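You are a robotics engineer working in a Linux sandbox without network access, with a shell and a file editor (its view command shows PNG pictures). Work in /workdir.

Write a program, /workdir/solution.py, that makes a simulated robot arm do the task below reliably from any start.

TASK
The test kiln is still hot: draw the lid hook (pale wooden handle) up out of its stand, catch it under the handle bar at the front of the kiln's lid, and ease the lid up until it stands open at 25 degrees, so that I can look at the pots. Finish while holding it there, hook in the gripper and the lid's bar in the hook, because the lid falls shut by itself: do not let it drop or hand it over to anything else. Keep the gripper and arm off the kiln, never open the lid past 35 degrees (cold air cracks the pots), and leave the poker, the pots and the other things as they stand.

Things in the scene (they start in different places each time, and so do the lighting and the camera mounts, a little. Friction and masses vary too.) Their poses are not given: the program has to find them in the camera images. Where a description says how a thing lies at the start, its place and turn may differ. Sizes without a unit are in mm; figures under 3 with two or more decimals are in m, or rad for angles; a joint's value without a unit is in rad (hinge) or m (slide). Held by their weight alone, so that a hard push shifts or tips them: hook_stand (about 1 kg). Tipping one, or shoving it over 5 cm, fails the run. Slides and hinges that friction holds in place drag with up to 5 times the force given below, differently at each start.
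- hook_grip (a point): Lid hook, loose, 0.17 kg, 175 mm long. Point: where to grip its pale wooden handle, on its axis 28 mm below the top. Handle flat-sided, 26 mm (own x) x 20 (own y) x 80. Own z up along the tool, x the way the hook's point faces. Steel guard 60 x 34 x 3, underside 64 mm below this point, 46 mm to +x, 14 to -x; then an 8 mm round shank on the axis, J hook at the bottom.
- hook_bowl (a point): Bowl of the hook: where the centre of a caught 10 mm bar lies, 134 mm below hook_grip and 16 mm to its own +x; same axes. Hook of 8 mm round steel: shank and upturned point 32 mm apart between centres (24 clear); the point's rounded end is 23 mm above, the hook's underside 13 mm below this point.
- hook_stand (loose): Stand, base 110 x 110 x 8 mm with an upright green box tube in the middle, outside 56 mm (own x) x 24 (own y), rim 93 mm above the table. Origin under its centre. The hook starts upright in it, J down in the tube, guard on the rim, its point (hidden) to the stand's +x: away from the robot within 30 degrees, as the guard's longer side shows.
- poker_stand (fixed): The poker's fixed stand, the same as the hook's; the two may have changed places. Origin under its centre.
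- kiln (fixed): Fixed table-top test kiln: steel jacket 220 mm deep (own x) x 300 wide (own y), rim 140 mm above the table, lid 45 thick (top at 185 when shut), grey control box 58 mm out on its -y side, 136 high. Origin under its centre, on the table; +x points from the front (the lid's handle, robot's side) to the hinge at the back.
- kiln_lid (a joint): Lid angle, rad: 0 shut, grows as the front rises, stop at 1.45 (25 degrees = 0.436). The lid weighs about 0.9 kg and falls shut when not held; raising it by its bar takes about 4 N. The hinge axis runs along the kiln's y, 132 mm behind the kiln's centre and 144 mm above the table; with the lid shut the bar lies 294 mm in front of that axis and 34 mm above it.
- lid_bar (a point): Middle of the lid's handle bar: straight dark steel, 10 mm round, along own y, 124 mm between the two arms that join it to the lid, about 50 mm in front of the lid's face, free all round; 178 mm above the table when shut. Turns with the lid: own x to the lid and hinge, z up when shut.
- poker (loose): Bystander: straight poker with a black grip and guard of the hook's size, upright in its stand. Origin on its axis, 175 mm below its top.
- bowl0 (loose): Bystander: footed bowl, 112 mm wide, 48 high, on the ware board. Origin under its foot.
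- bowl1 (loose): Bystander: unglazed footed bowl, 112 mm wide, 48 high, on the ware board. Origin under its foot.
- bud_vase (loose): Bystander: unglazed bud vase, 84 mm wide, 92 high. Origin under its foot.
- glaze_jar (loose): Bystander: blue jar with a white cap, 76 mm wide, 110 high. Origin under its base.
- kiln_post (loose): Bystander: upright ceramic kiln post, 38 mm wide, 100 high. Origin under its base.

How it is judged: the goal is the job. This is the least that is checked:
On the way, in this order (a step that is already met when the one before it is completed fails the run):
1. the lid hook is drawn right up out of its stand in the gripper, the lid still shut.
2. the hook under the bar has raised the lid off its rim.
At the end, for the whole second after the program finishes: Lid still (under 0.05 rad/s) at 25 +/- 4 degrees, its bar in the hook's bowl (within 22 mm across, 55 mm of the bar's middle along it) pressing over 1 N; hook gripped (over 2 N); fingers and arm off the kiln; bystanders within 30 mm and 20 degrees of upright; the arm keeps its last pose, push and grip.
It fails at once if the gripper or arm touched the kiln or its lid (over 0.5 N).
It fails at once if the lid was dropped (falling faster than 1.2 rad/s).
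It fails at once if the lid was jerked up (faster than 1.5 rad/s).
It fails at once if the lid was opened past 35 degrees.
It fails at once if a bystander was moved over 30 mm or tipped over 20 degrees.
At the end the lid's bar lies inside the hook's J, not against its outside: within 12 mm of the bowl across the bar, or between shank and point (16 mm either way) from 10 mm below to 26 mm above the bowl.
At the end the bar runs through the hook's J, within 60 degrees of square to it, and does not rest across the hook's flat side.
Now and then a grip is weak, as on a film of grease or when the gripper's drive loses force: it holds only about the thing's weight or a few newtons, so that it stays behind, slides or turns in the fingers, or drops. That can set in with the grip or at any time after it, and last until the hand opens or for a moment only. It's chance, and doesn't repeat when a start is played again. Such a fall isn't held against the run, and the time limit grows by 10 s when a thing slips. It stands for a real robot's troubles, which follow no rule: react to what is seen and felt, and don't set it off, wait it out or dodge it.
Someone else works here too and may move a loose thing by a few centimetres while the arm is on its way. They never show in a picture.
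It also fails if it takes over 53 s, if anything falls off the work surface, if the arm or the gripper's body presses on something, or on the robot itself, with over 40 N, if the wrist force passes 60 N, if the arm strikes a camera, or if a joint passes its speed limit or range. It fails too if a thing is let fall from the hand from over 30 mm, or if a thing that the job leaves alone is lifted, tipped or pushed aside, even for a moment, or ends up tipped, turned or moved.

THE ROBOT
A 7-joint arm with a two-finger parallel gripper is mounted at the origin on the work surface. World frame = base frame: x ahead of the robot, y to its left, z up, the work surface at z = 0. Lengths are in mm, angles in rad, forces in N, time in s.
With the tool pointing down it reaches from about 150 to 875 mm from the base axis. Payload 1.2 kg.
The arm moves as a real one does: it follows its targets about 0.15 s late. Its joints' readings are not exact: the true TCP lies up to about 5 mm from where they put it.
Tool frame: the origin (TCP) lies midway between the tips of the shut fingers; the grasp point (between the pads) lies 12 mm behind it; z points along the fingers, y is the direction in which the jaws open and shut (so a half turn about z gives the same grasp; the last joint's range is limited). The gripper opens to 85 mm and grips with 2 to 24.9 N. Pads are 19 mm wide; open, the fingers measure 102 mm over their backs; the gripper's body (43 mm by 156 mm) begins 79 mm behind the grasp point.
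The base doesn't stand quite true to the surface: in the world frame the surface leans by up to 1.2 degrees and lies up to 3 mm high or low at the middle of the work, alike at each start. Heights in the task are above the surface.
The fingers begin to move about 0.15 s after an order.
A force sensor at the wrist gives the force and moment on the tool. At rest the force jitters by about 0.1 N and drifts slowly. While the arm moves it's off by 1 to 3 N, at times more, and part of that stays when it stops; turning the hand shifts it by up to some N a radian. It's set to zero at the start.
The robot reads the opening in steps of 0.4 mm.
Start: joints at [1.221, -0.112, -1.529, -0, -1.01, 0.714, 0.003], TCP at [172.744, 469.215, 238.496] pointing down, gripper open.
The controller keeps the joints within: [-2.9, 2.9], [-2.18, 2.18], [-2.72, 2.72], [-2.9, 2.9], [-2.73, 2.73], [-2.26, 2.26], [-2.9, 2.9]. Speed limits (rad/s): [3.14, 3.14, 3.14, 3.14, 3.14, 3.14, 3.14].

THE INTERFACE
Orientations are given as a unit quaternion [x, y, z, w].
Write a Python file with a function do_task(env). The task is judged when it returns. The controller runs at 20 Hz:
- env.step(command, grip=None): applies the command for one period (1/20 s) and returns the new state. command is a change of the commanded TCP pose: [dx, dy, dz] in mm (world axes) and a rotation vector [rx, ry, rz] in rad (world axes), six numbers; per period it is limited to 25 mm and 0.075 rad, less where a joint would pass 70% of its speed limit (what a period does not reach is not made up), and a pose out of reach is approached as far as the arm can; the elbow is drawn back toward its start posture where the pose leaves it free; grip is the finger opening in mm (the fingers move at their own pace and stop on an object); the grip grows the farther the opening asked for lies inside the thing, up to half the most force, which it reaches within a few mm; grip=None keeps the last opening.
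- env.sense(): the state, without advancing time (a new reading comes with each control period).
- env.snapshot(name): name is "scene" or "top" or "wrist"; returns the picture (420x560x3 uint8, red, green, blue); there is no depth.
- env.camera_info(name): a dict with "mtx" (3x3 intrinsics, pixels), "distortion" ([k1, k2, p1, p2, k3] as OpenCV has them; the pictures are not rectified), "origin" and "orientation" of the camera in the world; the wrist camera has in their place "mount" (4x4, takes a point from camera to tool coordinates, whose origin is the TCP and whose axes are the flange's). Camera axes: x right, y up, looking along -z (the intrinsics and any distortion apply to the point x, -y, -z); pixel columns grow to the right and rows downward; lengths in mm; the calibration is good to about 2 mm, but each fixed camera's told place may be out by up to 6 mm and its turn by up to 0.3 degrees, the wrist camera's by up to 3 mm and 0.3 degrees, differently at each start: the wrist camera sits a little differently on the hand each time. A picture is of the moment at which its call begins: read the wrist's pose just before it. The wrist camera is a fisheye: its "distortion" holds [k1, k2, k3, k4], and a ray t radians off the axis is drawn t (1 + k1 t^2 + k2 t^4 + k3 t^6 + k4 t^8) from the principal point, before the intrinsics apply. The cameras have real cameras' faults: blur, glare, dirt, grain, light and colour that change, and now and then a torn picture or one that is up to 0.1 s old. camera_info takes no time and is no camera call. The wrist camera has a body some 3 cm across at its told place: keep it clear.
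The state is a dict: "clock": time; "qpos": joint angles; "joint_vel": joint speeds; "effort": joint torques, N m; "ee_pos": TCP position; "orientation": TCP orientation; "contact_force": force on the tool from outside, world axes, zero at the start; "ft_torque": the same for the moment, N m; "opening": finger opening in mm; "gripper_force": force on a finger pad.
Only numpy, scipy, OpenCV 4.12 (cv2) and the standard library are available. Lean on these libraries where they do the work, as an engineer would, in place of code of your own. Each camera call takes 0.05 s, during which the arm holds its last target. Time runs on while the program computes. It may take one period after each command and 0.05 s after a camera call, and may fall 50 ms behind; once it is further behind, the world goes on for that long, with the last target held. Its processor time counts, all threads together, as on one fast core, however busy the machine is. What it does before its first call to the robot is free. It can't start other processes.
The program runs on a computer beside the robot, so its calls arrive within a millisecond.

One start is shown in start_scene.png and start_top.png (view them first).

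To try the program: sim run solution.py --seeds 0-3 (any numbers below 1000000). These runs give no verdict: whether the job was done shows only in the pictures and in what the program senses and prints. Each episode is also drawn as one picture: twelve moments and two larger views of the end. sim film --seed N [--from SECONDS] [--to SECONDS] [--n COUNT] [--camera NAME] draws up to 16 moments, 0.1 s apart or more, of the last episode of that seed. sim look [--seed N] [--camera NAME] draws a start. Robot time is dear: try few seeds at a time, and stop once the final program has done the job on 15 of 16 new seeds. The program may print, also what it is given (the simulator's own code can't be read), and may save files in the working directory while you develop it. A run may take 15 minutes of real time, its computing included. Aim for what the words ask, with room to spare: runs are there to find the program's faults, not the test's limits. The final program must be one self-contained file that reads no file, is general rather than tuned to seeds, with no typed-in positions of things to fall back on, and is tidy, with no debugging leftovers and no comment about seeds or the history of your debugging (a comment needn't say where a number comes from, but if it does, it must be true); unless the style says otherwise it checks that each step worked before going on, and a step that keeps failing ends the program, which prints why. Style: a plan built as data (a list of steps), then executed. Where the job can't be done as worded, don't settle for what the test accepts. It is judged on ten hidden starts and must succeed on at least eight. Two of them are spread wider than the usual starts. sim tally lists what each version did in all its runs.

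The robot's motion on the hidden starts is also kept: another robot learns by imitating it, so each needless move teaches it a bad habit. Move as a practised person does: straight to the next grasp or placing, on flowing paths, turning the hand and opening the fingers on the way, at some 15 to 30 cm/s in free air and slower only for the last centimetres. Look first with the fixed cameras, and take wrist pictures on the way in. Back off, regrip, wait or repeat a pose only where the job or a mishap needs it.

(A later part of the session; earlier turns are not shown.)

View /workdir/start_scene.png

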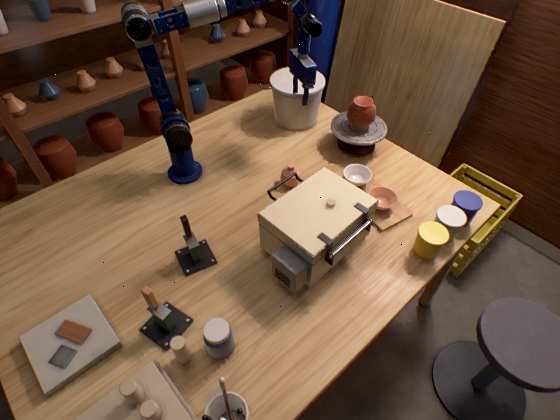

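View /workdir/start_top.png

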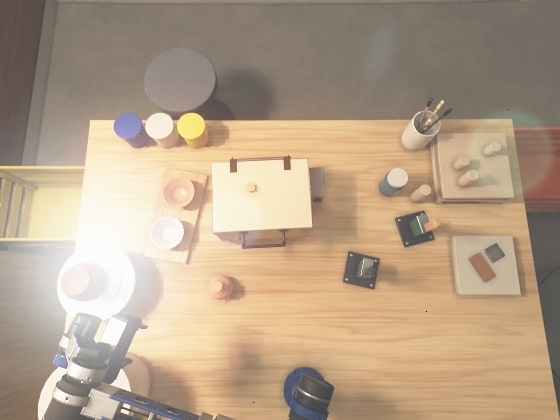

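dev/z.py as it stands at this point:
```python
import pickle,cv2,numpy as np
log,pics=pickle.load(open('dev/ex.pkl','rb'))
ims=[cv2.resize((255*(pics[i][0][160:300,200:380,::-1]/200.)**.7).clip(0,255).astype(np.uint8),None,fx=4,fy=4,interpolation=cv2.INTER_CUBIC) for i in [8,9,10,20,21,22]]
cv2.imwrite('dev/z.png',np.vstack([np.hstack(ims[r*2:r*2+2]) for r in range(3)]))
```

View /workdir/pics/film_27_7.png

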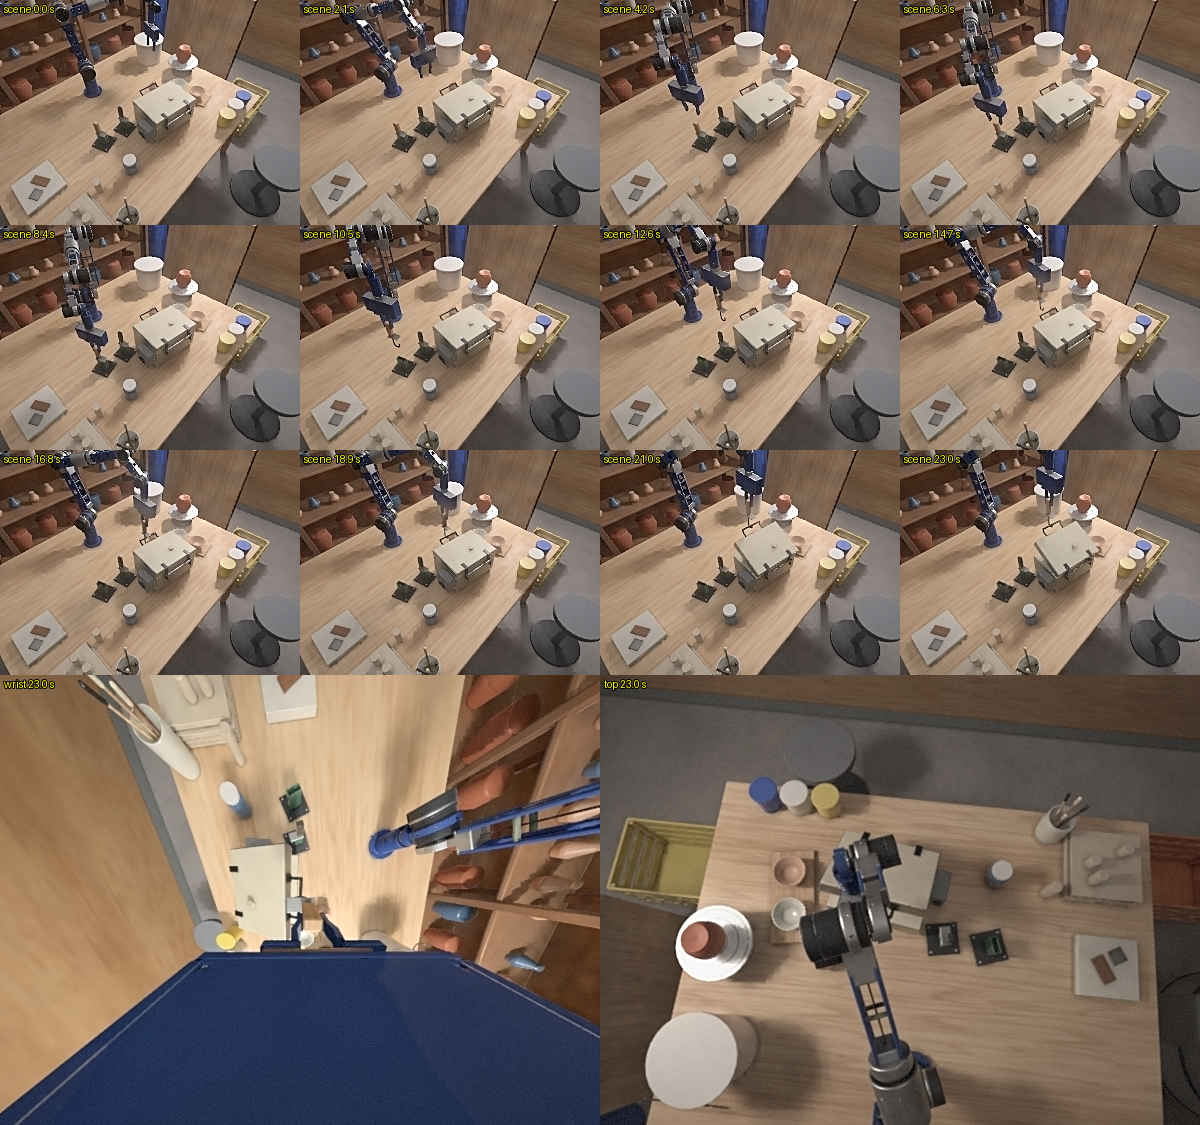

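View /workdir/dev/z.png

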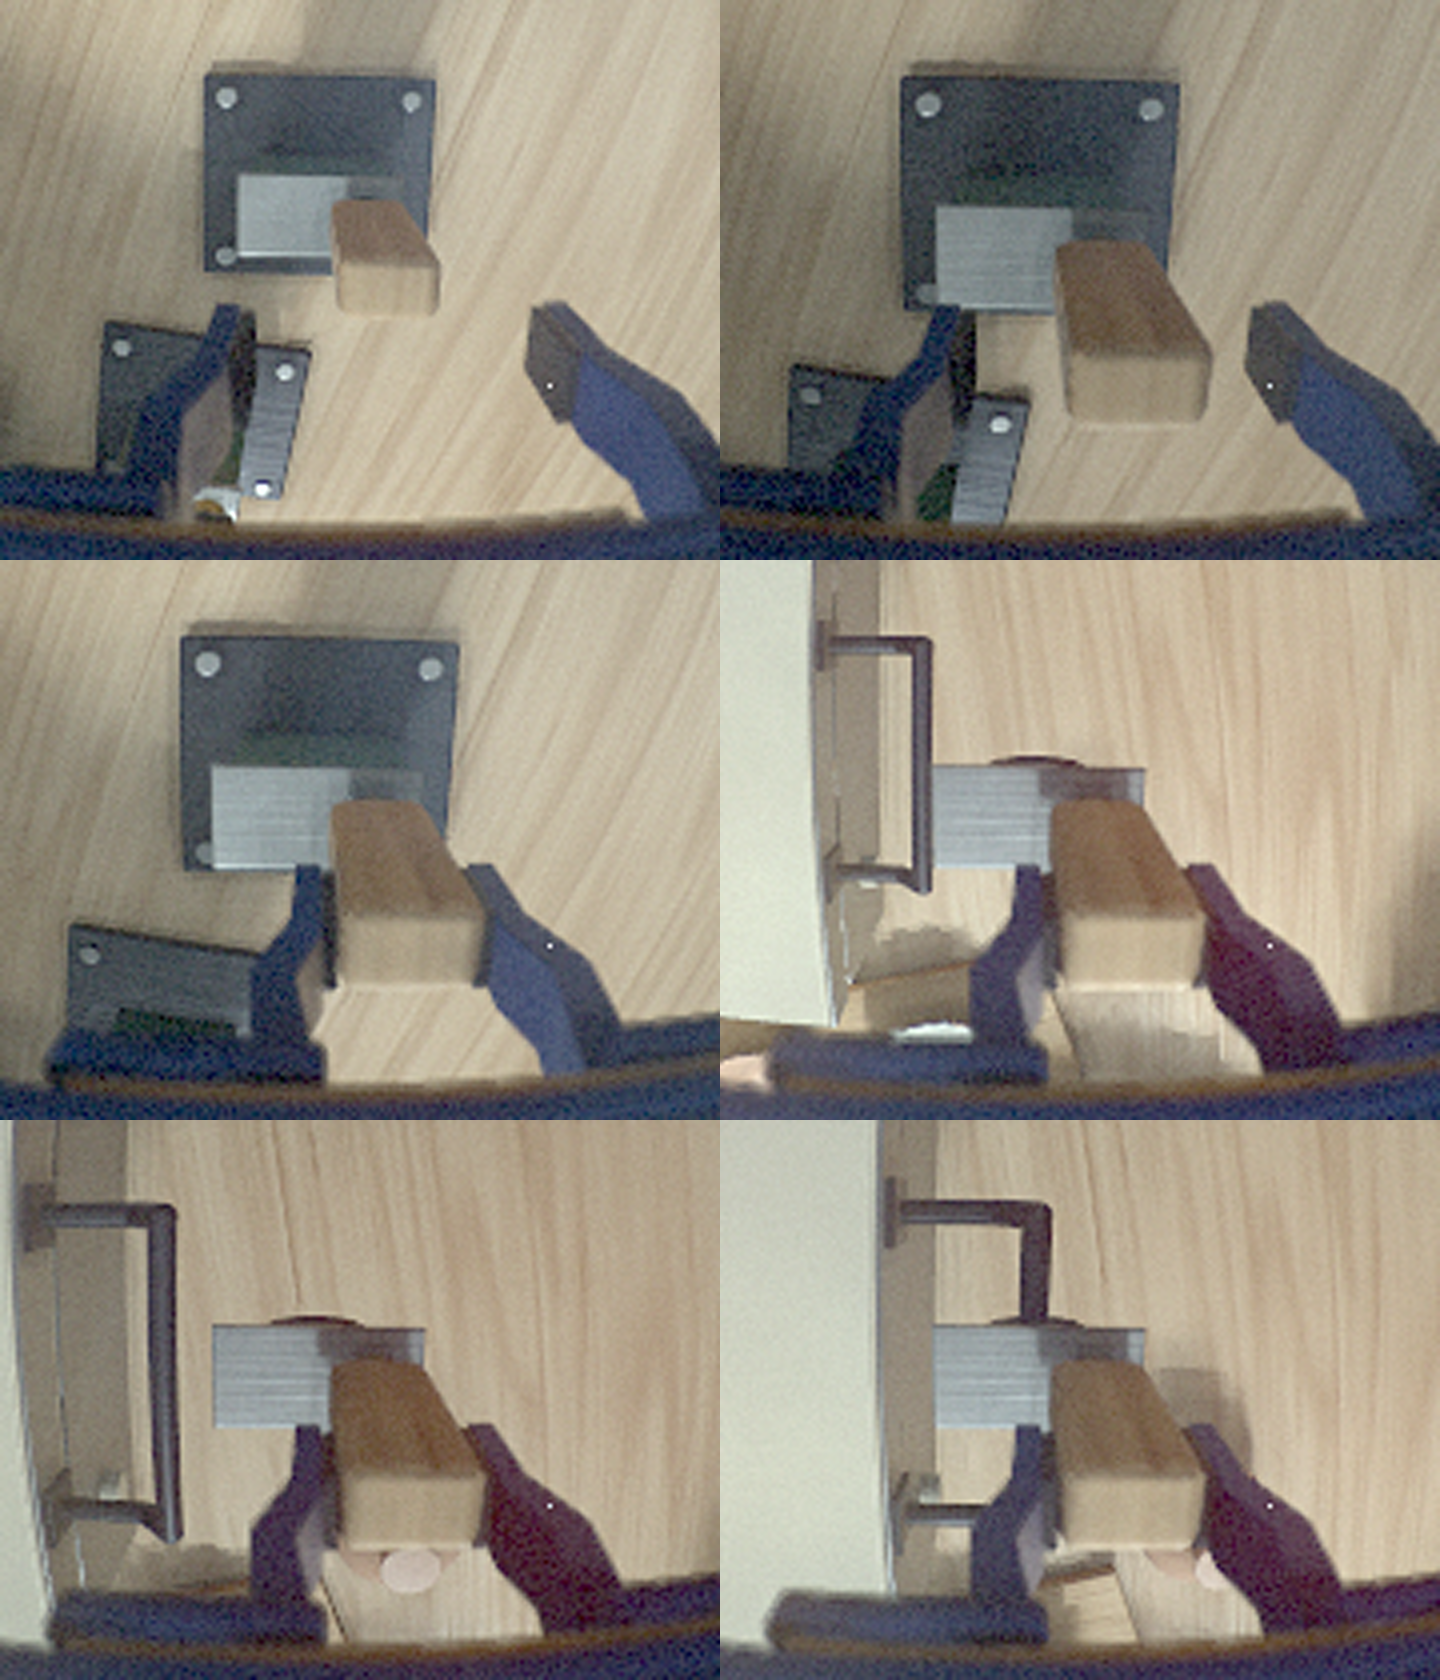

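```bash
cd /workdir; cat > dev/z.py <<'E'
import pickle,cv2,numpy as np
rows=[]
for i in [16,17,5]:
    d=pickle.load(open(f'dev/s{i}.pkl','rb'))
    rows.append(np.hstack([d['scene'][0],d['more'][0][1],d['top'][0]])[...,::-1])
cv2.imwrite('dev/z.png',np.vstack(rows))
E
python3 dev/z.py
```

View /workdir/dev/z.png

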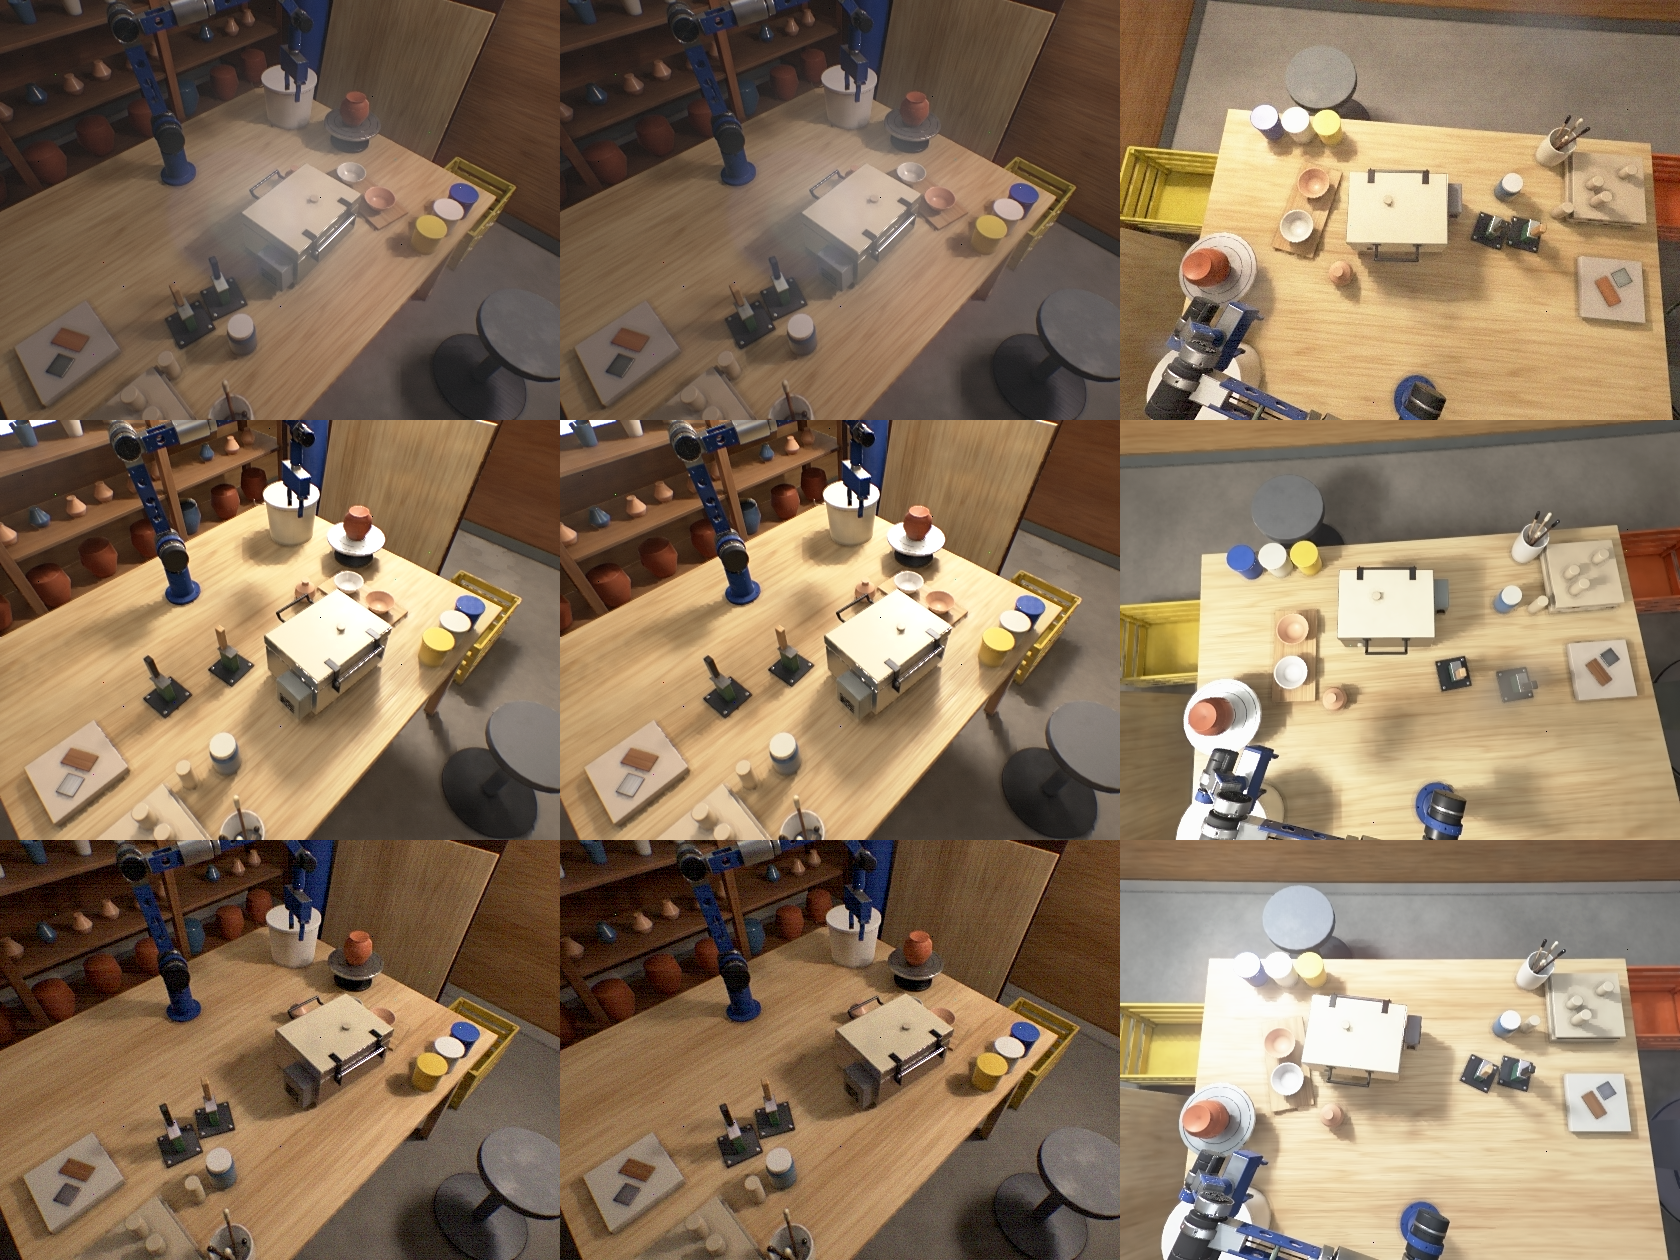

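```bash
cd /workdir; cat > dev/head.py <<'E'
"""Draw the lid hook from its stand, catch the kiln lid's bar and hold the lid open at 25 degrees.

The fixed cameras find the kiln and the two stands. The wrist camera refines them on the way in
and keeps an eye on the hook in the fingers. PLAN lists the steps and do_task runs them.
Lengths are in mm, angles in rad, forces in N, times in s.
"""
from collections import deque, namedtuple

import cv2
import numpy as np
from scipy.ndimage import maximum_filter
from scipy.spatial.transform import Rotation

cv2.setNumThreads(1)

# The hook, in its own frame: origin at the grip point, z up the tool, x toward its point.
HANDLE = np.array([[-13, -10, -52], [13, 10, 28]])
GUARD = np.array([[-14, -17, -64], [46, 17, -61]])
BOWL = np.array([16, 0, -134])
HOOK_LENGTH_BELOW_GRIP = 147
HANDLE_WIDTH = 26

# A stand, in its own frame.
PLATE_HALF, PLATE_TOP, RIM_HEIGHT = 55, 8, 93
GRIP_IN_STAND = np.array([-16, 0, 157])

# The kiln with its lid shut, in its own frame.
HINGE = np.array([132, 0, 144])
BAR = np.array([-162, 0, 178])
LID_HALF_DEPTH, LID_HALF_WIDTH, LID_TOP = 112, 152, 185
STRAPS = [(74, 112, 74, 96), (74, 112, -96, -74)]
LID_GOAL = np.radians(25)

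# The hand, in the tool frame.
GRASP_POINT = np.array([0, 0, -12])
HAND_BODY = np.array([[-26, -82, -140], [26, 82, -84]])
HOOK_AXES_IN_TOOL = np.array([[0, 1, 0], [1, 0, 0], [0, 0, -1]])


# ---------------------------------------------------------------- geometry

def frame(position=(0, 0, 0), turn=None):
    matrix = np.eye(4)
    matrix[:3, 3] = position
    if turn is not None:
        matrix[:3, :3] = turn
    return matrix


def about(axis, angle):
    return Rotation.from_rotvec(np.eye(3)["xyz".index(axis)] * angle).as_matrix()


def apply(matrix, points):
    return np.asarray(points) @ matrix[:3, :3].T + matrix[:3, 3]


def upright(pose):
    """Frame of something standing at (x, y, z, yaw, ...)."""
    return frame(pose[:3], about("z", pose[3]))


def standing_hook(stand):
    """Hook frame from (x, y, z, yaw) of its stand and (dx, dy, dyaw) of play in the tube."""
    return upright(stand) @ frame(GRIP_IN_STAND + [stand[4], stand[5], 0], about("z", stand[6]))


def held_hook(hold):
    """Hook frame in the tool from (dx, dy, dz, roll) off the ideal grasp, in the hook's axes."""
    return frame(GRASP_POINT, HOOK_AXES_IN_TOOL) @ frame(hold[:3], about("x", hold[3]))


def lid_frame(kiln, angle):
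    """Takes points of the shut lid in the kiln's frame to the world, the lid open by angle."""
    return upright(kiln) @ frame(HINGE, about("y", angle)) @ frame(-HINGE)


# ---------------------------------------------------------------- pictures

class View:
    """A picture and the camera that took it. A wrist picture also needs the tool's frame."""

    def __init__(self, picture, info, tool=None):
        self.image = cv2.GaussianBlur(np.sqrt(picture.astype(np.float32) + 8), (5, 5), 0.7)
        self.matrix, self.distortion = np.array(info["mtx"]), np.array(info["distortion"])
        self.tool = tool
        if tool is None:
            pose = frame(info["origin"], Rotation.from_quat(info["orientation"]).as_matrix())
        else:
            pose = tool @ info["mount"]
        self.eye, self.axes = pose[:3, 3], pose[:3, :3] * [1, -1, -1]

    def project(self, points):
        local = ((points - self.eye) @ self.axes).reshape(-1, 1, 3)
        lens = cv2 if self.tool is None else cv2.fisheye
        pixels, _ = lens.projectPoints(local, np.zeros(3), np.zeros(3), self.matrix, self.distortion)
        return pixels.reshape(points.shape[:-1] + (2,))

    def sample(self, pixels):
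        return cv2.remap(self.image, pixels.astype(np.float32), None, cv2.INTER_LINEAR,
                         borderMode=cv2.BORDER_REPLICATE)

    def plan(self, grid, height):
        """The picture as it lies on a level plane, at the grid's points."""
        rows, columns = grid.shape[:2]
        sparse = cv2.resize(grid, (columns // 3, rows // 3))
        pixels = self.project(np.dstack([sparse, np.full(sparse.shape[:2], height)]))
        return self.sample(cv2.resize(pixels, (columns, rows)))

    def blocked(self, points, boxes):
        """Which points lie behind one of the boxes, each given as (frame, corners)."""
        hidden = np.zeros(len(points), bool)
        for box_frame, corners in boxes:
            inverse = np.linalg.inv(box_frame)
            eye = apply(inverse, self.eye)
            crossings = (corners[:, None] - eye) / (apply(inverse, points) - eye + 1e-9)
            enter, leave = crossings.min(0).max(1), crossings.max(0).min(1)
            hidden |= (enter < leave) & (enter < 0.97) & (leave > 0)
        return hidden


# ---------------------------------------------------------------- search by plan-view patterns

CELL = 4.0
Match = namedtuple("Match", "score place yaw")

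STAND_PATTERN = [(-70, 70, -70, 70, 1), (-55, 55, -55, 55, -1), (-36, 36, -36, 36, 0)]
LID_PATTERN = [(-167, -157, -70, 70, 1), (-160, -115, 62, 70, 1), (-160, -115, -70, -62, 1)] \
    + [strap + (1,) for strap in STRAPS]


def plan_grid(centre, half_x, half_y):
    steps = [np.arange(-(half // CELL), half // CELL + 1) * CELL for half in (half_x, half_y)]
    return np.stack(np.meshgrid(*steps, indexing="ij"), -1) + centre


def draw_pattern(rectangles, yaw, half):
    """Plan view of rectangles (x0, x1, y0, y1, value) turned by yaw."""
    size, fine = 2 * int(half // CELL) + 1, 4
    canvas = np.zeros((size * fine, size * fine), np.float32)
    for x0, x1, y0, y1, value in rectangles:
        corners = np.array([[x0, y0], [x1, y0], [x1, y1], [x0, y1]]) @ about("z", yaw)[:2, :2].T
        corners = (corners / CELL + size / 2) * fine - 0.5
        cv2.fillConvexPoly(canvas, np.round(corners[:, ::-1] * 16).astype(np.int32), value, shift=4)
    return cv2.resize(canvas, (size, size), interpolation=cv2.INTER_AREA)


def stand_scores(view, grid, yaws):
    """Per yaw and place, how well a dark square on a lighter ground fits: 1 at best."""
    shade = view.plan(grid, PLATE_TOP).mean(2)
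    scores = []
    for yaw in yaws:
        pattern = draw_pattern(STAND_PATTERN, yaw, 100)
        ground, plate = (part / part.sum() for part in (pattern.clip(0), (-pattern).clip(0)))
        light, dark = cv2.filter2D(shade, -1, ground), cv2.filter2D(shade, -1, plate)
        variance = cv2.filter2D(shade ** 2, -1, (ground + plate) / 2) - ((light + dark) / 2) ** 2
        scores.append((light - dark) / 2 / np.sqrt(variance.clip(0) + 0.3))
    return np.array(scores)


def lid_scores(view, grid, yaws):
    """Per yaw and place, how well the dark handle and hinge straps fit: 1 at best."""
    shade = view.plan(grid, (BAR[2] + LID_TOP) / 2).mean(2)
    dark = np.minimum(cv2.morphologyEx(shade, cv2.MORPH_BLACKHAT, np.ones((9, 9))), 3.5)
    margin = int(184 // CELL)
    return np.array([np.pad(cv2.matchTemplate(dark, draw_pattern(LID_PATTERN, yaw, 184),
                                              cv2.TM_CCOEFF_NORMED), margin) for yaw in yaws])


def best_matches(scores, grid, yaws, count=1):
    """The best places that the views agree on, each as a list of one Match per view."""
    slack = (3, 5, 5)  # steps of yaw, x and y within which the views may differ
    joint = sum(maximum_filter(score, slack) + 0.3 * score for score in scores)
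    found = []
    for _ in range(count):
        peak = np.unravel_index(joint.argmax(), joint.shape)
        window = tuple(slice(max(i - n // 2, 0), i + n // 2 + 1) for i, n in zip(peak, slack))
        matches = []
        for score in scores:
            turn, row, column = np.unravel_index(score[window].argmax(), score[window].shape)
            matches.append(Match(score[window].max(), grid[window[1:]][row, column], yaws[window[0]][turn]))
        found.append(matches)
        joint[:, np.linalg.norm(grid - grid[peak[1:]], axis=2) < 90] = -np.inf
    return found


def mean_pose(matches):
    return np.average([[*m.place, 0, m.yaw] for m in matches], 0, [max(m.score, 0.01) ** 2 for m in matches])


def handle_paleness(view, match):
    """How much the handle in a stand is lighter and redder than the stand's black plate."""
    stand = upright([*match.place, 0, match.yaw])
    handle = np.array([GRIP_IN_STAND + [x, 0, z] for x in (-4, 0, 4) for z in range(-25, 25, 5)])
    plate = np.array([[x, y, PLATE_TOP] for x in (-30, 0, 30) for y in (-46, 46)])
    handle, plate = (np.median(view.sample(view.project(apply(stand, part))[None])[0], 0)
                     for part in (handle, plate))
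    return (handle - plate) @ [2, 0, -1]


def survey(views):
    """Poses of the kiln, the hook's stand and the poker's stand, or None if one is not seen."""
    grid = plan_grid([550, 0], 400, 620)
    yaws = np.radians(np.arange(-40, 41, 4))
    lid, = best_matches([lid_scores(view, grid, yaws) for view in views], grid, yaws)
    grid = plan_grid([450, -100], 320, 560)
    yaws = np.radians(np.arange(-45, 46, 6))
    stands = best_matches([stand_scores(view, grid, yaws) for view in views], grid, yaws, 2)
    if max(m.score for m in lid) < 0.3 or min(max(m.score for m in stand) for stand in stands) < 0.6:
        return None
    poker, hook = sorted(stands, key=lambda stand: sum(map(handle_paleness, views, stand)))
    return mean_pose(lid), mean_pose(hook), mean_pose(poker)


# ---------------------------------------------------------------- fitting edges in wrist pictures

Edges = namedtuple("Edges", "points dark")
Fit = namedtuple("Fit", "values support")


def edges(*lines):
    """Points along lines (start, end, spacing, dark), each paired with one 1 mm further on.

    dark says that the darker side is known to be the left one, seen from above.
    """
    points, darks = [], []
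    for start, end, spacing, dark in lines:
        start, span = np.array(start, float), np.subtract(end, start)
        length = np.linalg.norm(span)
        count = max(round(length / spacing), 1)
        for share in (np.arange(count) + 0.5) / count:
            points.append([start + share * span, start + (share + 1 / length) * span])
            darks.append(dark)
    return Edges(np.array(points), np.array(darks))


def outline(x0, x1, y0, y1, z, spacing, dark, inset=2):
    return [((x0 + inset, y0, z), (x1 - inset, y0, z), spacing, dark),
            ((x1, y0 + inset, z), (x1, y1 - inset, z), spacing, dark),
            ((x1 - inset, y1, z), (x0 + inset, y1, z), spacing, dark),
            ((x0, y1 - inset, z), (x0, y0 + inset, z), spacing, dark)]


PLATE_EDGES = edges(*outline(-PLATE_HALF, PLATE_HALF, -PLATE_HALF, PLATE_HALF, PLATE_TOP, 7, True))
HOOK_EDGES = edges(*outline(*GUARD[:, 0], *GUARD[:, 1], GUARD[1, 2], 4, False),
                   *outline(*HANDLE[:, 0], *HANDLE[:, 1], HANDLE[1, 2], 2.5, False, inset=4),
                   *[((x, -7, -45), (x, -7, 22), 9, False) for x in HANDLE[:, 0]])
LID_EDGES = edges(*outline(-LID_HALF_DEPTH, LID_HALF_DEPTH, -LID_HALF_WIDTH, LID_HALF_WIDTH, LID_TOP, 14, False),
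                  *[line for strap in STRAPS for line in outline(*strap, LID_TOP + 2, 10, True)[::2]],
                  (BAR + [5, -56, 0], BAR + [5, 56, 0], 5, True),
                  (BAR + [-5, 56, 0], BAR + [-5, -56, 0], 5, True))


def edge_strength(view, pixels, normals, dark, offsets):
    """Colour step across each edge point, at the given offsets along its normal."""
    line = pixels[:, None] + normals[:, None] * offsets[:, None]
    step = view.sample(line + 0.6 * normals[:, None]) - view.sample(line - 0.6 * normals[:, None])
    return np.where(dark[:, None], step.mean(2).clip(0), np.sqrt((step ** 2).mean(2)))


def project_edges(view, points):
    pixels = view.project(points)
    along = pixels[..., 1, :] - pixels[..., 0, :]
    return pixels[..., 0, :], along[..., ::-1] * [-1, 1] / np.linalg.norm(along, axis=-1, keepdims=True)


def fit_edges(view, parts, guess, spread, boxes, reaches=(6, 4, 2.5, 2.5)):
    """Adjust guess until the parts' edges lie on the picture's.

    parts is a list of (Edges, function from the values to their frame); spread says how far each
    value may be off; boxes may hide edges. The support is the share of edge points that were met.
    """
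    def place(values):
        return np.vstack([apply(frame_of(values), part.points) for part, frame_of in parts])

    values, spread = np.array(guess, float), np.array(spread, float)
    seen = ~view.blocked(place(values)[:, 0], boxes)
    if seen.sum() < 25:
        return Fit(values, 0.0)
    dark = np.concatenate([part.dark for part, _ in parts])[seen]
    nudged = np.array([place(values + nudge)[seen, 0] for nudge in np.diag(spread) / 100])
    slopes = (view.project(nudged) - view.project(place(values)[seen, 0])) * 100
    for reach in reaches:
        pixels, normals = project_edges(view, place(values)[seen])
        offsets = np.arange(-reach, reach + 0.1, 0.25)
        strength = edge_strength(view, pixels, normals, dark, offsets)
        best = (strength * np.exp(-0.5 * (offsets / reach) ** 2 * (reach > 3))).argmax(1)
        peak = strength[np.arange(len(best)), best]
        trust = (peak / 0.5).clip(0, 1) * (peak > 0.15) * (abs(offsets[best]) < reach)
        jacobian, drift = (slopes * normals).sum(2).T, (values - guess) / spread
        change = np.zeros(len(values))
        for scale in (reach, reach / 2, reach / 4, reach / 4):
            weight = trust / (1 + ((jacobian @ change - offsets[best]) / scale) ** 2)
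            change = np.linalg.solve(jacobian.T * weight @ jacobian + np.eye(len(values)),
                                     jacobian.T * weight @ offsets[best] - drift)
        values = values + change * spread
    return Fit(values, np.mean((trust > 0) & (abs(jacobian @ change - offsets[best]) < 1)))


def hand_boxes(tool, opening):
    finger = np.array([[-12, opening / 2 - 0.5, -90], [12, opening / 2 + 13, 3]])
    return [(tool, HAND_BODY), (tool, finger), (tool, finger * [1, -1, 1])]


def hook_boxes(hook, margin=0):
    return [(hook, box + [[-margin], [margin]]) for box in (HANDLE, GUARD)]


def measure_stand(view, opening, stand, poker):
    """The hook's stand and the hook in it, which may have been moved by some centimetres."""
    grid = plan_grid(stand[:2], 150, 150)
    yaws = stand[3] + np.radians(np.arange(-18, 19, 6))
    scores = stand_scores(view, grid, yaws)
    scores[:, (np.linalg.norm(grid - stand[:2], axis=2) > 75) | (np.linalg.norm(grid - poker[:2], axis=2) < 70)] = 0
    (match,), = best_matches([scores], grid, yaws)
    guess = np.array([*match.place, stand[2], match.yaw, 0, 0, 0])
    boxes = hand_boxes(view.tool, opening) + hook_boxes(standing_hook(guess))
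    plate = fit_edges(view, [(PLATE_EDGES, upright)], guess[:4], [8, 8, 4, 0.1], boxes, (5, 2.5))
    guess[:4] = plate.values
    boxes = hand_boxes(view.tool, opening) + hook_boxes(standing_hook(guess))
    return fit_edges(view, [(PLATE_EDGES, upright), (HOOK_EDGES, standing_hook)], guess,
                     [5, 5, 8, 0.05, 2.5, 2.5, 0.04], boxes)


def measure_lid(view, kiln, angle, spread, hold):
    """Kiln pose and lid angle, five values in all, seen past the hand and the hook."""
    boxes = hand_boxes(view.tool, HANDLE_WIDTH) + hook_boxes(view.tool @ held_hook(hold), 4)
    return fit_edges(view, [(LID_EDGES, lambda v: lid_frame(v, v[4]))], [*kiln, angle], spread, boxes,
                     (12, 8, 4, 2.5, 2.5))


def measure_hold(view, hold, spread):
    """Where the hook sits in the fingers."""
    boxes = hand_boxes(view.tool, HANDLE_WIDTH) + hook_boxes(view.tool @ held_hook(hold))
    return fit_edges(view, [(HOOK_EDGES, lambda v: view.tool @ held_hook(v))], hold, spread, boxes, (4, 2.5, 2.5))
E
cat > dev/t1.py <<'E'
import sys,pickle,time; sys.path.insert(0,'/workdir/dev')
from head import *
import head
np.set_printoptions(precision=2,suppress=True,linewidth=220)
for i in range(24):
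    d=pickle.load(open(f'dev/s{i}.pkl','rb')); t=time.time(); V=[View(*d[n]) for n in ['top','scene']]
    r=survey(V); t=time.time()-t
    grid = plan_grid([550, 0], 400, 620); yaws = np.radians(np.arange(-40, 41, 4))
    L=best_matches([lid_scores(view, grid, yaws) for view in V], grid, yaws,2)
    grid = plan_grid([450, -100], 320, 560); yaws = np.radians(np.arange(-45, 46, 6))
    S=best_matches([stand_scores(view, grid, yaws) for view in V], grid, yaws, 3)
    print(i,'%.2f'%t,[np.r_[x[:2],np.degrees(x[3])].round().astype(int).tolist() for x in r],[np.array([m.score for m in s]).round(2).tolist() for s in L+S],np.array([list(map(handle_paleness,V,s)) for s in S[:2]]).round(1).tolist())
E
cat > dev/ov.py <<'E'
import cv2,numpy as np
def overlay(img,v,pts,box=(140,300,170,390),k=3):
    y0,y1,x0,x1=box
    im=cv2.resize((255*(img[y0:y1,x0:x1,::-1]/220.)**.7).clip(0,255).astype(np.uint8),None,fx=k,fy=k,interpolation=cv2.INTER_CUBIC)
    for p in v.project(pts):
        cv2.circle(im,tuple((((p-[x0,y0]+.5)*k-.5)*8).astype(int)),8,(0,0,255),-1,cv2.LINE_AA,3)
    return im
def sheet(ims,n,f='dev/z.png'):
    ims=list(ims)
    while len(ims)%n: ims.append(ims[0]*0)
    cv2.imwrite(f,np.vstack([np.hstack(ims[i:i+n]) for i in range(0,len(ims),n)]))
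E
cat > dev/t2.py <<'E'
import sys,pickle,time; sys.path.insert(0,'/workdir/dev')
from head import *
from ov import *
np.set_printoptions(precision=2,suppress=True,linewidth=220)
log,pics=pickle.load(open('dev/ex.pkl','rb'));ims=[]
for i,(img,info,s) in enumerate(pics):
    t=time.time()
    v=View(img,info,frame(s['ee_pos'],Rotation.from_quat(s['orientation']).as_matrix()))
    if 3<=i<=10:
        f=measure_stand(v,s['opening'],np.array([428,-228,0,.35]),np.array([440,-68])); print(i,f,standing_hook(f.values)[:3,3],time.time()-t)
        if i in(5,8,9): ims.append(overlay(img,v,np.vstack([apply(upright(f.values),PLATE_EDGES.points[:,0]),apply(standing_hook(f.values),HOOK_EDGES.points[:,0])])))
    if i>=10:
        h=measure_hold(v,np.array([0,0,-3,0]),[3,4,5,.03]); print(i,'hold',h,time.time()-t)
        if i in(21,): ims.append(overlay(img,v,apply(v.tool@held_hook(h.values),HOOK_EDGES.points[:,0])))
    if i>=17:
        t=time.time();f=measure_lid(v,[572,148,0,-.12],.43*(i==24),[10,10,6,.05,.001 if i<23 else .1],h.values); print(i,'   lid',f,apply(lid_frame(f.values,f.values[4]),BAR),time.time()-t)
        if i in(21,24): ims.append(overlay(img,v,apply(lid_frame(f.values,f.values[4]),LID_EDGES.points[:,0]),(70,310,60,390),2))
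sheet(ims,2)
E
python3 dev/t1.py; python3 dev/t2.py
```

View /workdir/dev/z.png

```text
0 0.55 [[658, 65, -16], [340, -358, 12], [444, -90, -33]] [[0.5199999809265137, 0.3100000023841858], [0.3499999940395355, 0.15000000596046448], [0.7699999809265137, 0.8299999833106995], [0.6899999976158142, 0.8100000023841858], [0.6200000047683716, 0.5699999928474426]] [[0.1, 0.2], [7.3, 6.5]]
1 0.47 [[584, 76, 16], [518, -432, -3], [382, -298, -9]] [[0.4699999988079071, 0.44999998807907104], [0.3100000023841858, 0.17000000178813934], [0.800000011920929, 0.8199999928474426], [0.75, 0.7699999809265137], [0.41999998688697815, 0.5199999809265137]] [[0.4, 1.1], [8.8, 9.3]]
2 0.47 [[584, 186, -12], [526, -250, -27], [450, -64, 3]] [[0.5299999713897705, 0.4399999976158142], [0.23000000417232513, 0.25999999046325684], [0.8299999833106995, 0.800000011920929], [0.7200000286102295, 0.7699999809265137], [0.46000000834465027, 0.46000000834465027]] [[2.0, 4.4], [10.2, 6.8]]
3 0.50 [[596, -24, 4], [373, -316, -21], [404, -166, -6]] [[0.550000011920929, 0.44999998807907104], [0.4000000059604645, 0.23000000417232513], [0.699999988079071, 0.8299999833106995], [0.7599999904632568, 0.6899999976158142], [0.4699999988079071, 0.6399999856948853]] [[9.3, 6.8], [-0.5, -1.2]]
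4 0.48 [[634, 225, -12], [530, -388, -18], [444, -78, 33]] [[0.47999998927116394, 0.3100000023841858], [0.20999999344348907, 0.20000000298023224], [0.8199999928474426, 0.8500000238418579], [0.7599999904632568, 0.7200000286102295], [0.5099999904632568, 0.4699999988079071]] [[0.3, 1.4], [7.1, 5.8]]
5 0.49 [[606, 207, -4], [506, -220, -27], [503, -352, -15]] [[0.5099999904632568, 0.38999998569488525], [0.33000001311302185, 0.20000000298023224], [0.6800000071525574, 0.6399999856948853], [0.6200000047683716, 0.5600000023841858], [0.49000000953674316, 0.5]] [[7.7, 5.6], [1.0, -2.0]]
6 0.58 [[606, 159, -3], [515, -107, -11], [370, -422, 27]] [[0.6700000166893005, 0.4399999976158142], [0.3199999928474426, 0.23999999463558197], [0.7799999713897705, 0.7900000214576721], [0.7300000190734863, 0.5899999737739563], [0.5400000214576721, 0.44999998807907104]] [[1.7, -0.6], [9.1, 2.8]]
7 0.58 [[571, 149, -8], [428, -228, 21], [440, -68, 9]] [[0.5400000214576721, 0.3799999952316284], [0.10999999940395355, 0.3400000035762787], [0.8299999833106995, 0.75], [0.7599999904632568, 0.7799999713897705], [0.5600000023841858, 0.4099999964237213]] [[1.6, 1.5], [9.2, 6.7]]
8 0.54 [[638, 70, 9], [482, -144, -9], [332, -378, -27]] [[0.6200000047683716, 0.3499999940395355], [0.36000001430511475, 0.20999999344348907], [0.7699999809265137, 0.7699999809265137], [0.6200000047683716, 0.7799999713897705], [0.550000011920929, 0.41999998688697815]] [[9.6, 7.0], [1.2, 0.7]]
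9 0.54 [[637, 63, 9], [526, -222, 21], [358, -278, -21]] [[0.6899999976158142, 0.4300000071525574], [0.3700000047683716, 0.18000000715255737], [0.8600000143051147, 0.8600000143051147], [0.699999988079071, 0.7300000190734863], [0.4300000071525574, 0.5699999928474426]] [[2.0, 1.4], [8.7, 9.9]]
10 0.50 [[583, 208, 2], [542, -386, -9], [448, -240, 3]] [[0.47999998927116394, 0.38999998569488525], [0.25999999046325684, 0.2199999988079071], [0.8600000143051147, 0.8199999928474426], [0.7799999713897705, 0.7599999904632568], [0.7200000286102295, 0.47999998927116394]] [[0.9, 0.5], [9.5, 4.2]]
11 0.52 [[579, 12, -15], [473, -271, -21], [490, -419, -3]] [[0.6700000166893005, 0.44999998807907104], [0.3100000023841858, 0.27000001072883606], [0.6499999761581421, 0.5799999833106995], [0.5400000214576721, 0.6899999976158142], [0.4300000071525574, 0.47999998927116394]] [[1.3, -0.2], [5.2, 7.0]]
12 0.47 [[638, 157, -8], [463, -250, -21], [434, -118, 3]] [[0.5600000023841858, 0.4300000071525574], [0.17000000178813934, 0.30000001192092896], [0.800000011920929, 0.5899999737739563], [0.6100000143051147, 0.6499999761581421], [0.6700000166893005, 0.1899999976158142]] [[1.4, 1.5], [8.8, 7.1]]
13 0.49 [[662, 41, -7], [434, -371, -27], [424, -206, -9]] [[0.6299999952316284, 0.4399999976158142], [0.3199999928474426, 0.25], [0.7599999904632568, 0.7699999809265137], [0.5899999737739563, 0.6700000166893005], [0.5299999713897705, 0.5799999833106995]] [[0.9, 1.7], [8.0, 6.7]]
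3 Fit(values=array([ 430.45, -223.03,   -0.81,    0.29,   -1.95,   -0.67,   -0.  ]), support=np.float64(0.712)) [ 413.42 -228.74  156.19] 0.024173974990844727
4 Fit(values=array([ 429.63, -226.35,   -1.6 ,    0.31,   -1.53,   -0.26,   -0.  ]), support=np.float64(0.8454545454545455)) [ 413.02 -231.95  155.4 ] 0.023268699645996094
5 Fit(values=array([ 430.46, -227.85,   -0.36,    0.32,   -1.25,    1.34,   -0.01]), support=np.float64(0.8728813559322034)) [ 413.67 -232.01  156.64] 0.023461341857910156
6 Fit(values=array([ 430.43, -227.92,    0.4 ,    0.32,   -1.22,    1.61,   -0.02]), support=np.float64(0.9224137931034483)) [ 413.58 -231.79  157.4 ] 0.02420783042907715
7 Fit(values=array([ 430.42, -228.22,   -0.79,    0.33,   -1.13,    1.61,   -0.01]), support=np.float64(0.8793103448275862)) [ 413.69 -232.23  156.21] 0.023677587509155273
8 Fit(values=array([ 430.27, -228.01,   -1.71,    0.32,   -0.82,    1.55,   -0.01]), support=np.float64(0.8230088495575221)) [ 413.82 -231.85  155.29] 0.022669315338134766
9 Fit(values=array([ 430.69, -227.77,   -0.65,    0.33,   -0.79,    1.47,   -0.03]), support=np.float64(0.8775510204081632)) [ 414.31 -231.74  156.35] 0.024929046630859375
10 Fit(values=array([ 430.71, -227.7 ,   -1.63,    0.32,    0.31,    1.68,   -0.02]), support=np.float64(0.8681318681318682)) [ 415.29 -231.08  155.37] 0.022763490676879883
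10 hold Fit(values=array([ 1.49, -0.67, -6.13, -0.02]), support=np.float64(1.0)) 0.024566173553466797
11 hold Fit(values=array([ 1.45, -0.86, -5.63, -0.02]), support=np.float64(0.975)) 0.002843618392944336
12 hold Fit(values=array([ 1.31, -0.25, -7.13, -0.02]), support=np.float64(0.925)) 0.0026645660400390625
13 hold Fit(values=array([ 1.46, -1.1 , -5.49, -0.02]), support=np.float64(0.85)) 0.002714395523071289
14 hold Fit(values=array([ 1.54, -0.68, -6.26, -0.02]), support=np.float64(0.925)) 0.0026578903198242188
15 hold Fit(values=array([ 1.56, -0.77, -6.11, -0.02]), support=np.float64(0.975)) 0.0026493072509765625
16 hold Fit(values=array([ 1.57, -0.62, -6.12, -0.02]), support=np.float64(0.9)) 0.0026786327362060547
17 hold Fit(values=array([ 1.39, -0.71, -6.14, -0.03]), support=np.float64(0.9)) 0.0028569698333740234
17    lid Fit(values=array([575.47, 154.  ,  -0.52,  -0.14,   0.  ]), support=np.float64(0.9714285714285714)) [415.11 176.98 177.48] 0.002599000930786133
18 hold Fit(values=array([ 1.62, -1.79, -4.45, -0.03]), support=np.float64(0.75)) 0.002772092819213867
18    lid Fit(values=array([575.86, 155.43,   0.78,  -0.15,  -0.  ]), support=np.float64(0.9558823529411765)) [415.73 180.   178.77] 0.003373861312866211
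19 hold Fit(values=array([ 1.32, -1.49, -5.57, -0.04]), support=np.float64(0.85)) 0.0028192996978759766
19    lid Fit(values=array([576.11, 156.49,   1.51,  -0.15,  -0.  ]), support=np.float64(0.9425287356321839)) [416.05 181.48 179.49] 0.0036287307739257812
20 hold Fit(values=array([ 1.37, -1.58, -5.26, -0.04]), support=np.float64(0.875)) 0.0026557445526123047
20    lid Fit(values=array([576.1 , 156.3 ,   1.35,  -0.16,  -0.  ]), support=np.float64(0.945054945054945)) [416.05 181.34 179.33] 0.0036454200744628906
21 hold Fit(values=array([ 1.55, -1.5 , -4.8 , -0.03]), support=np.float64(0.85)) 0.0027740001678466797
21    lid Fit(values=array([576.1 , 156.47,   2.09,  -0.16,  -0.  ]), support=np.float64(0.8807339449541285)) [416.16 182.24 180.05] 0.0041811466217041016
22 hold Fit(values=array([ 1.04, -0.69, -6.46, -0.03]), support=np.float64(0.875)) 0.0034456253051757812
22    lid Fit(values=array([576.19, 155.87,   1.33,  -0.15,  -0.  ]), support=np.float64(0.8441558441558441)) [416.09 180.64 179.29] 0.004468202590942383
23 hold Fit(values=array([ 1.27, -0.98, -5.79, -0.03]), support=np.float64(0.825)) 0.004082202911376953
23    lid Fit(values=array([576.66, 155.64,   1.21,  -0.15,   0.02]), support=np.float64(0.9047619047619048)) [417.34 180.13 185.58] 0.003988742828369141
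24 hold Fit(values=array([ 2.89, -2.63, -0.89, -0.01]), support=np.float64(0.75)) 0.0035097599029541016
24    lid Fit(values=array([577.39, 154.99,   1.56,  -0.15,   0.41]), support=np.float64(0.896551724137931)) [454.29 173.7  293.19] 0.004687070846557617
Traceback (most recent call last):
  File "/workdir/dev/t1.py", line 12, in <module>
    print(i,'%.2f'%t,[np.r_[x[:2],np.degrees(x[3])].round().astype(int).tolist() for x in r],[np.array([m.score for m in s]).round(2).tolist() for s in L+S],np.array([list(map(handle_paleness,V,s)) for s in S[:2]]).round(1).tolist())
                                                                                          ^
TypeError: 'NoneType' object is not iterable
```

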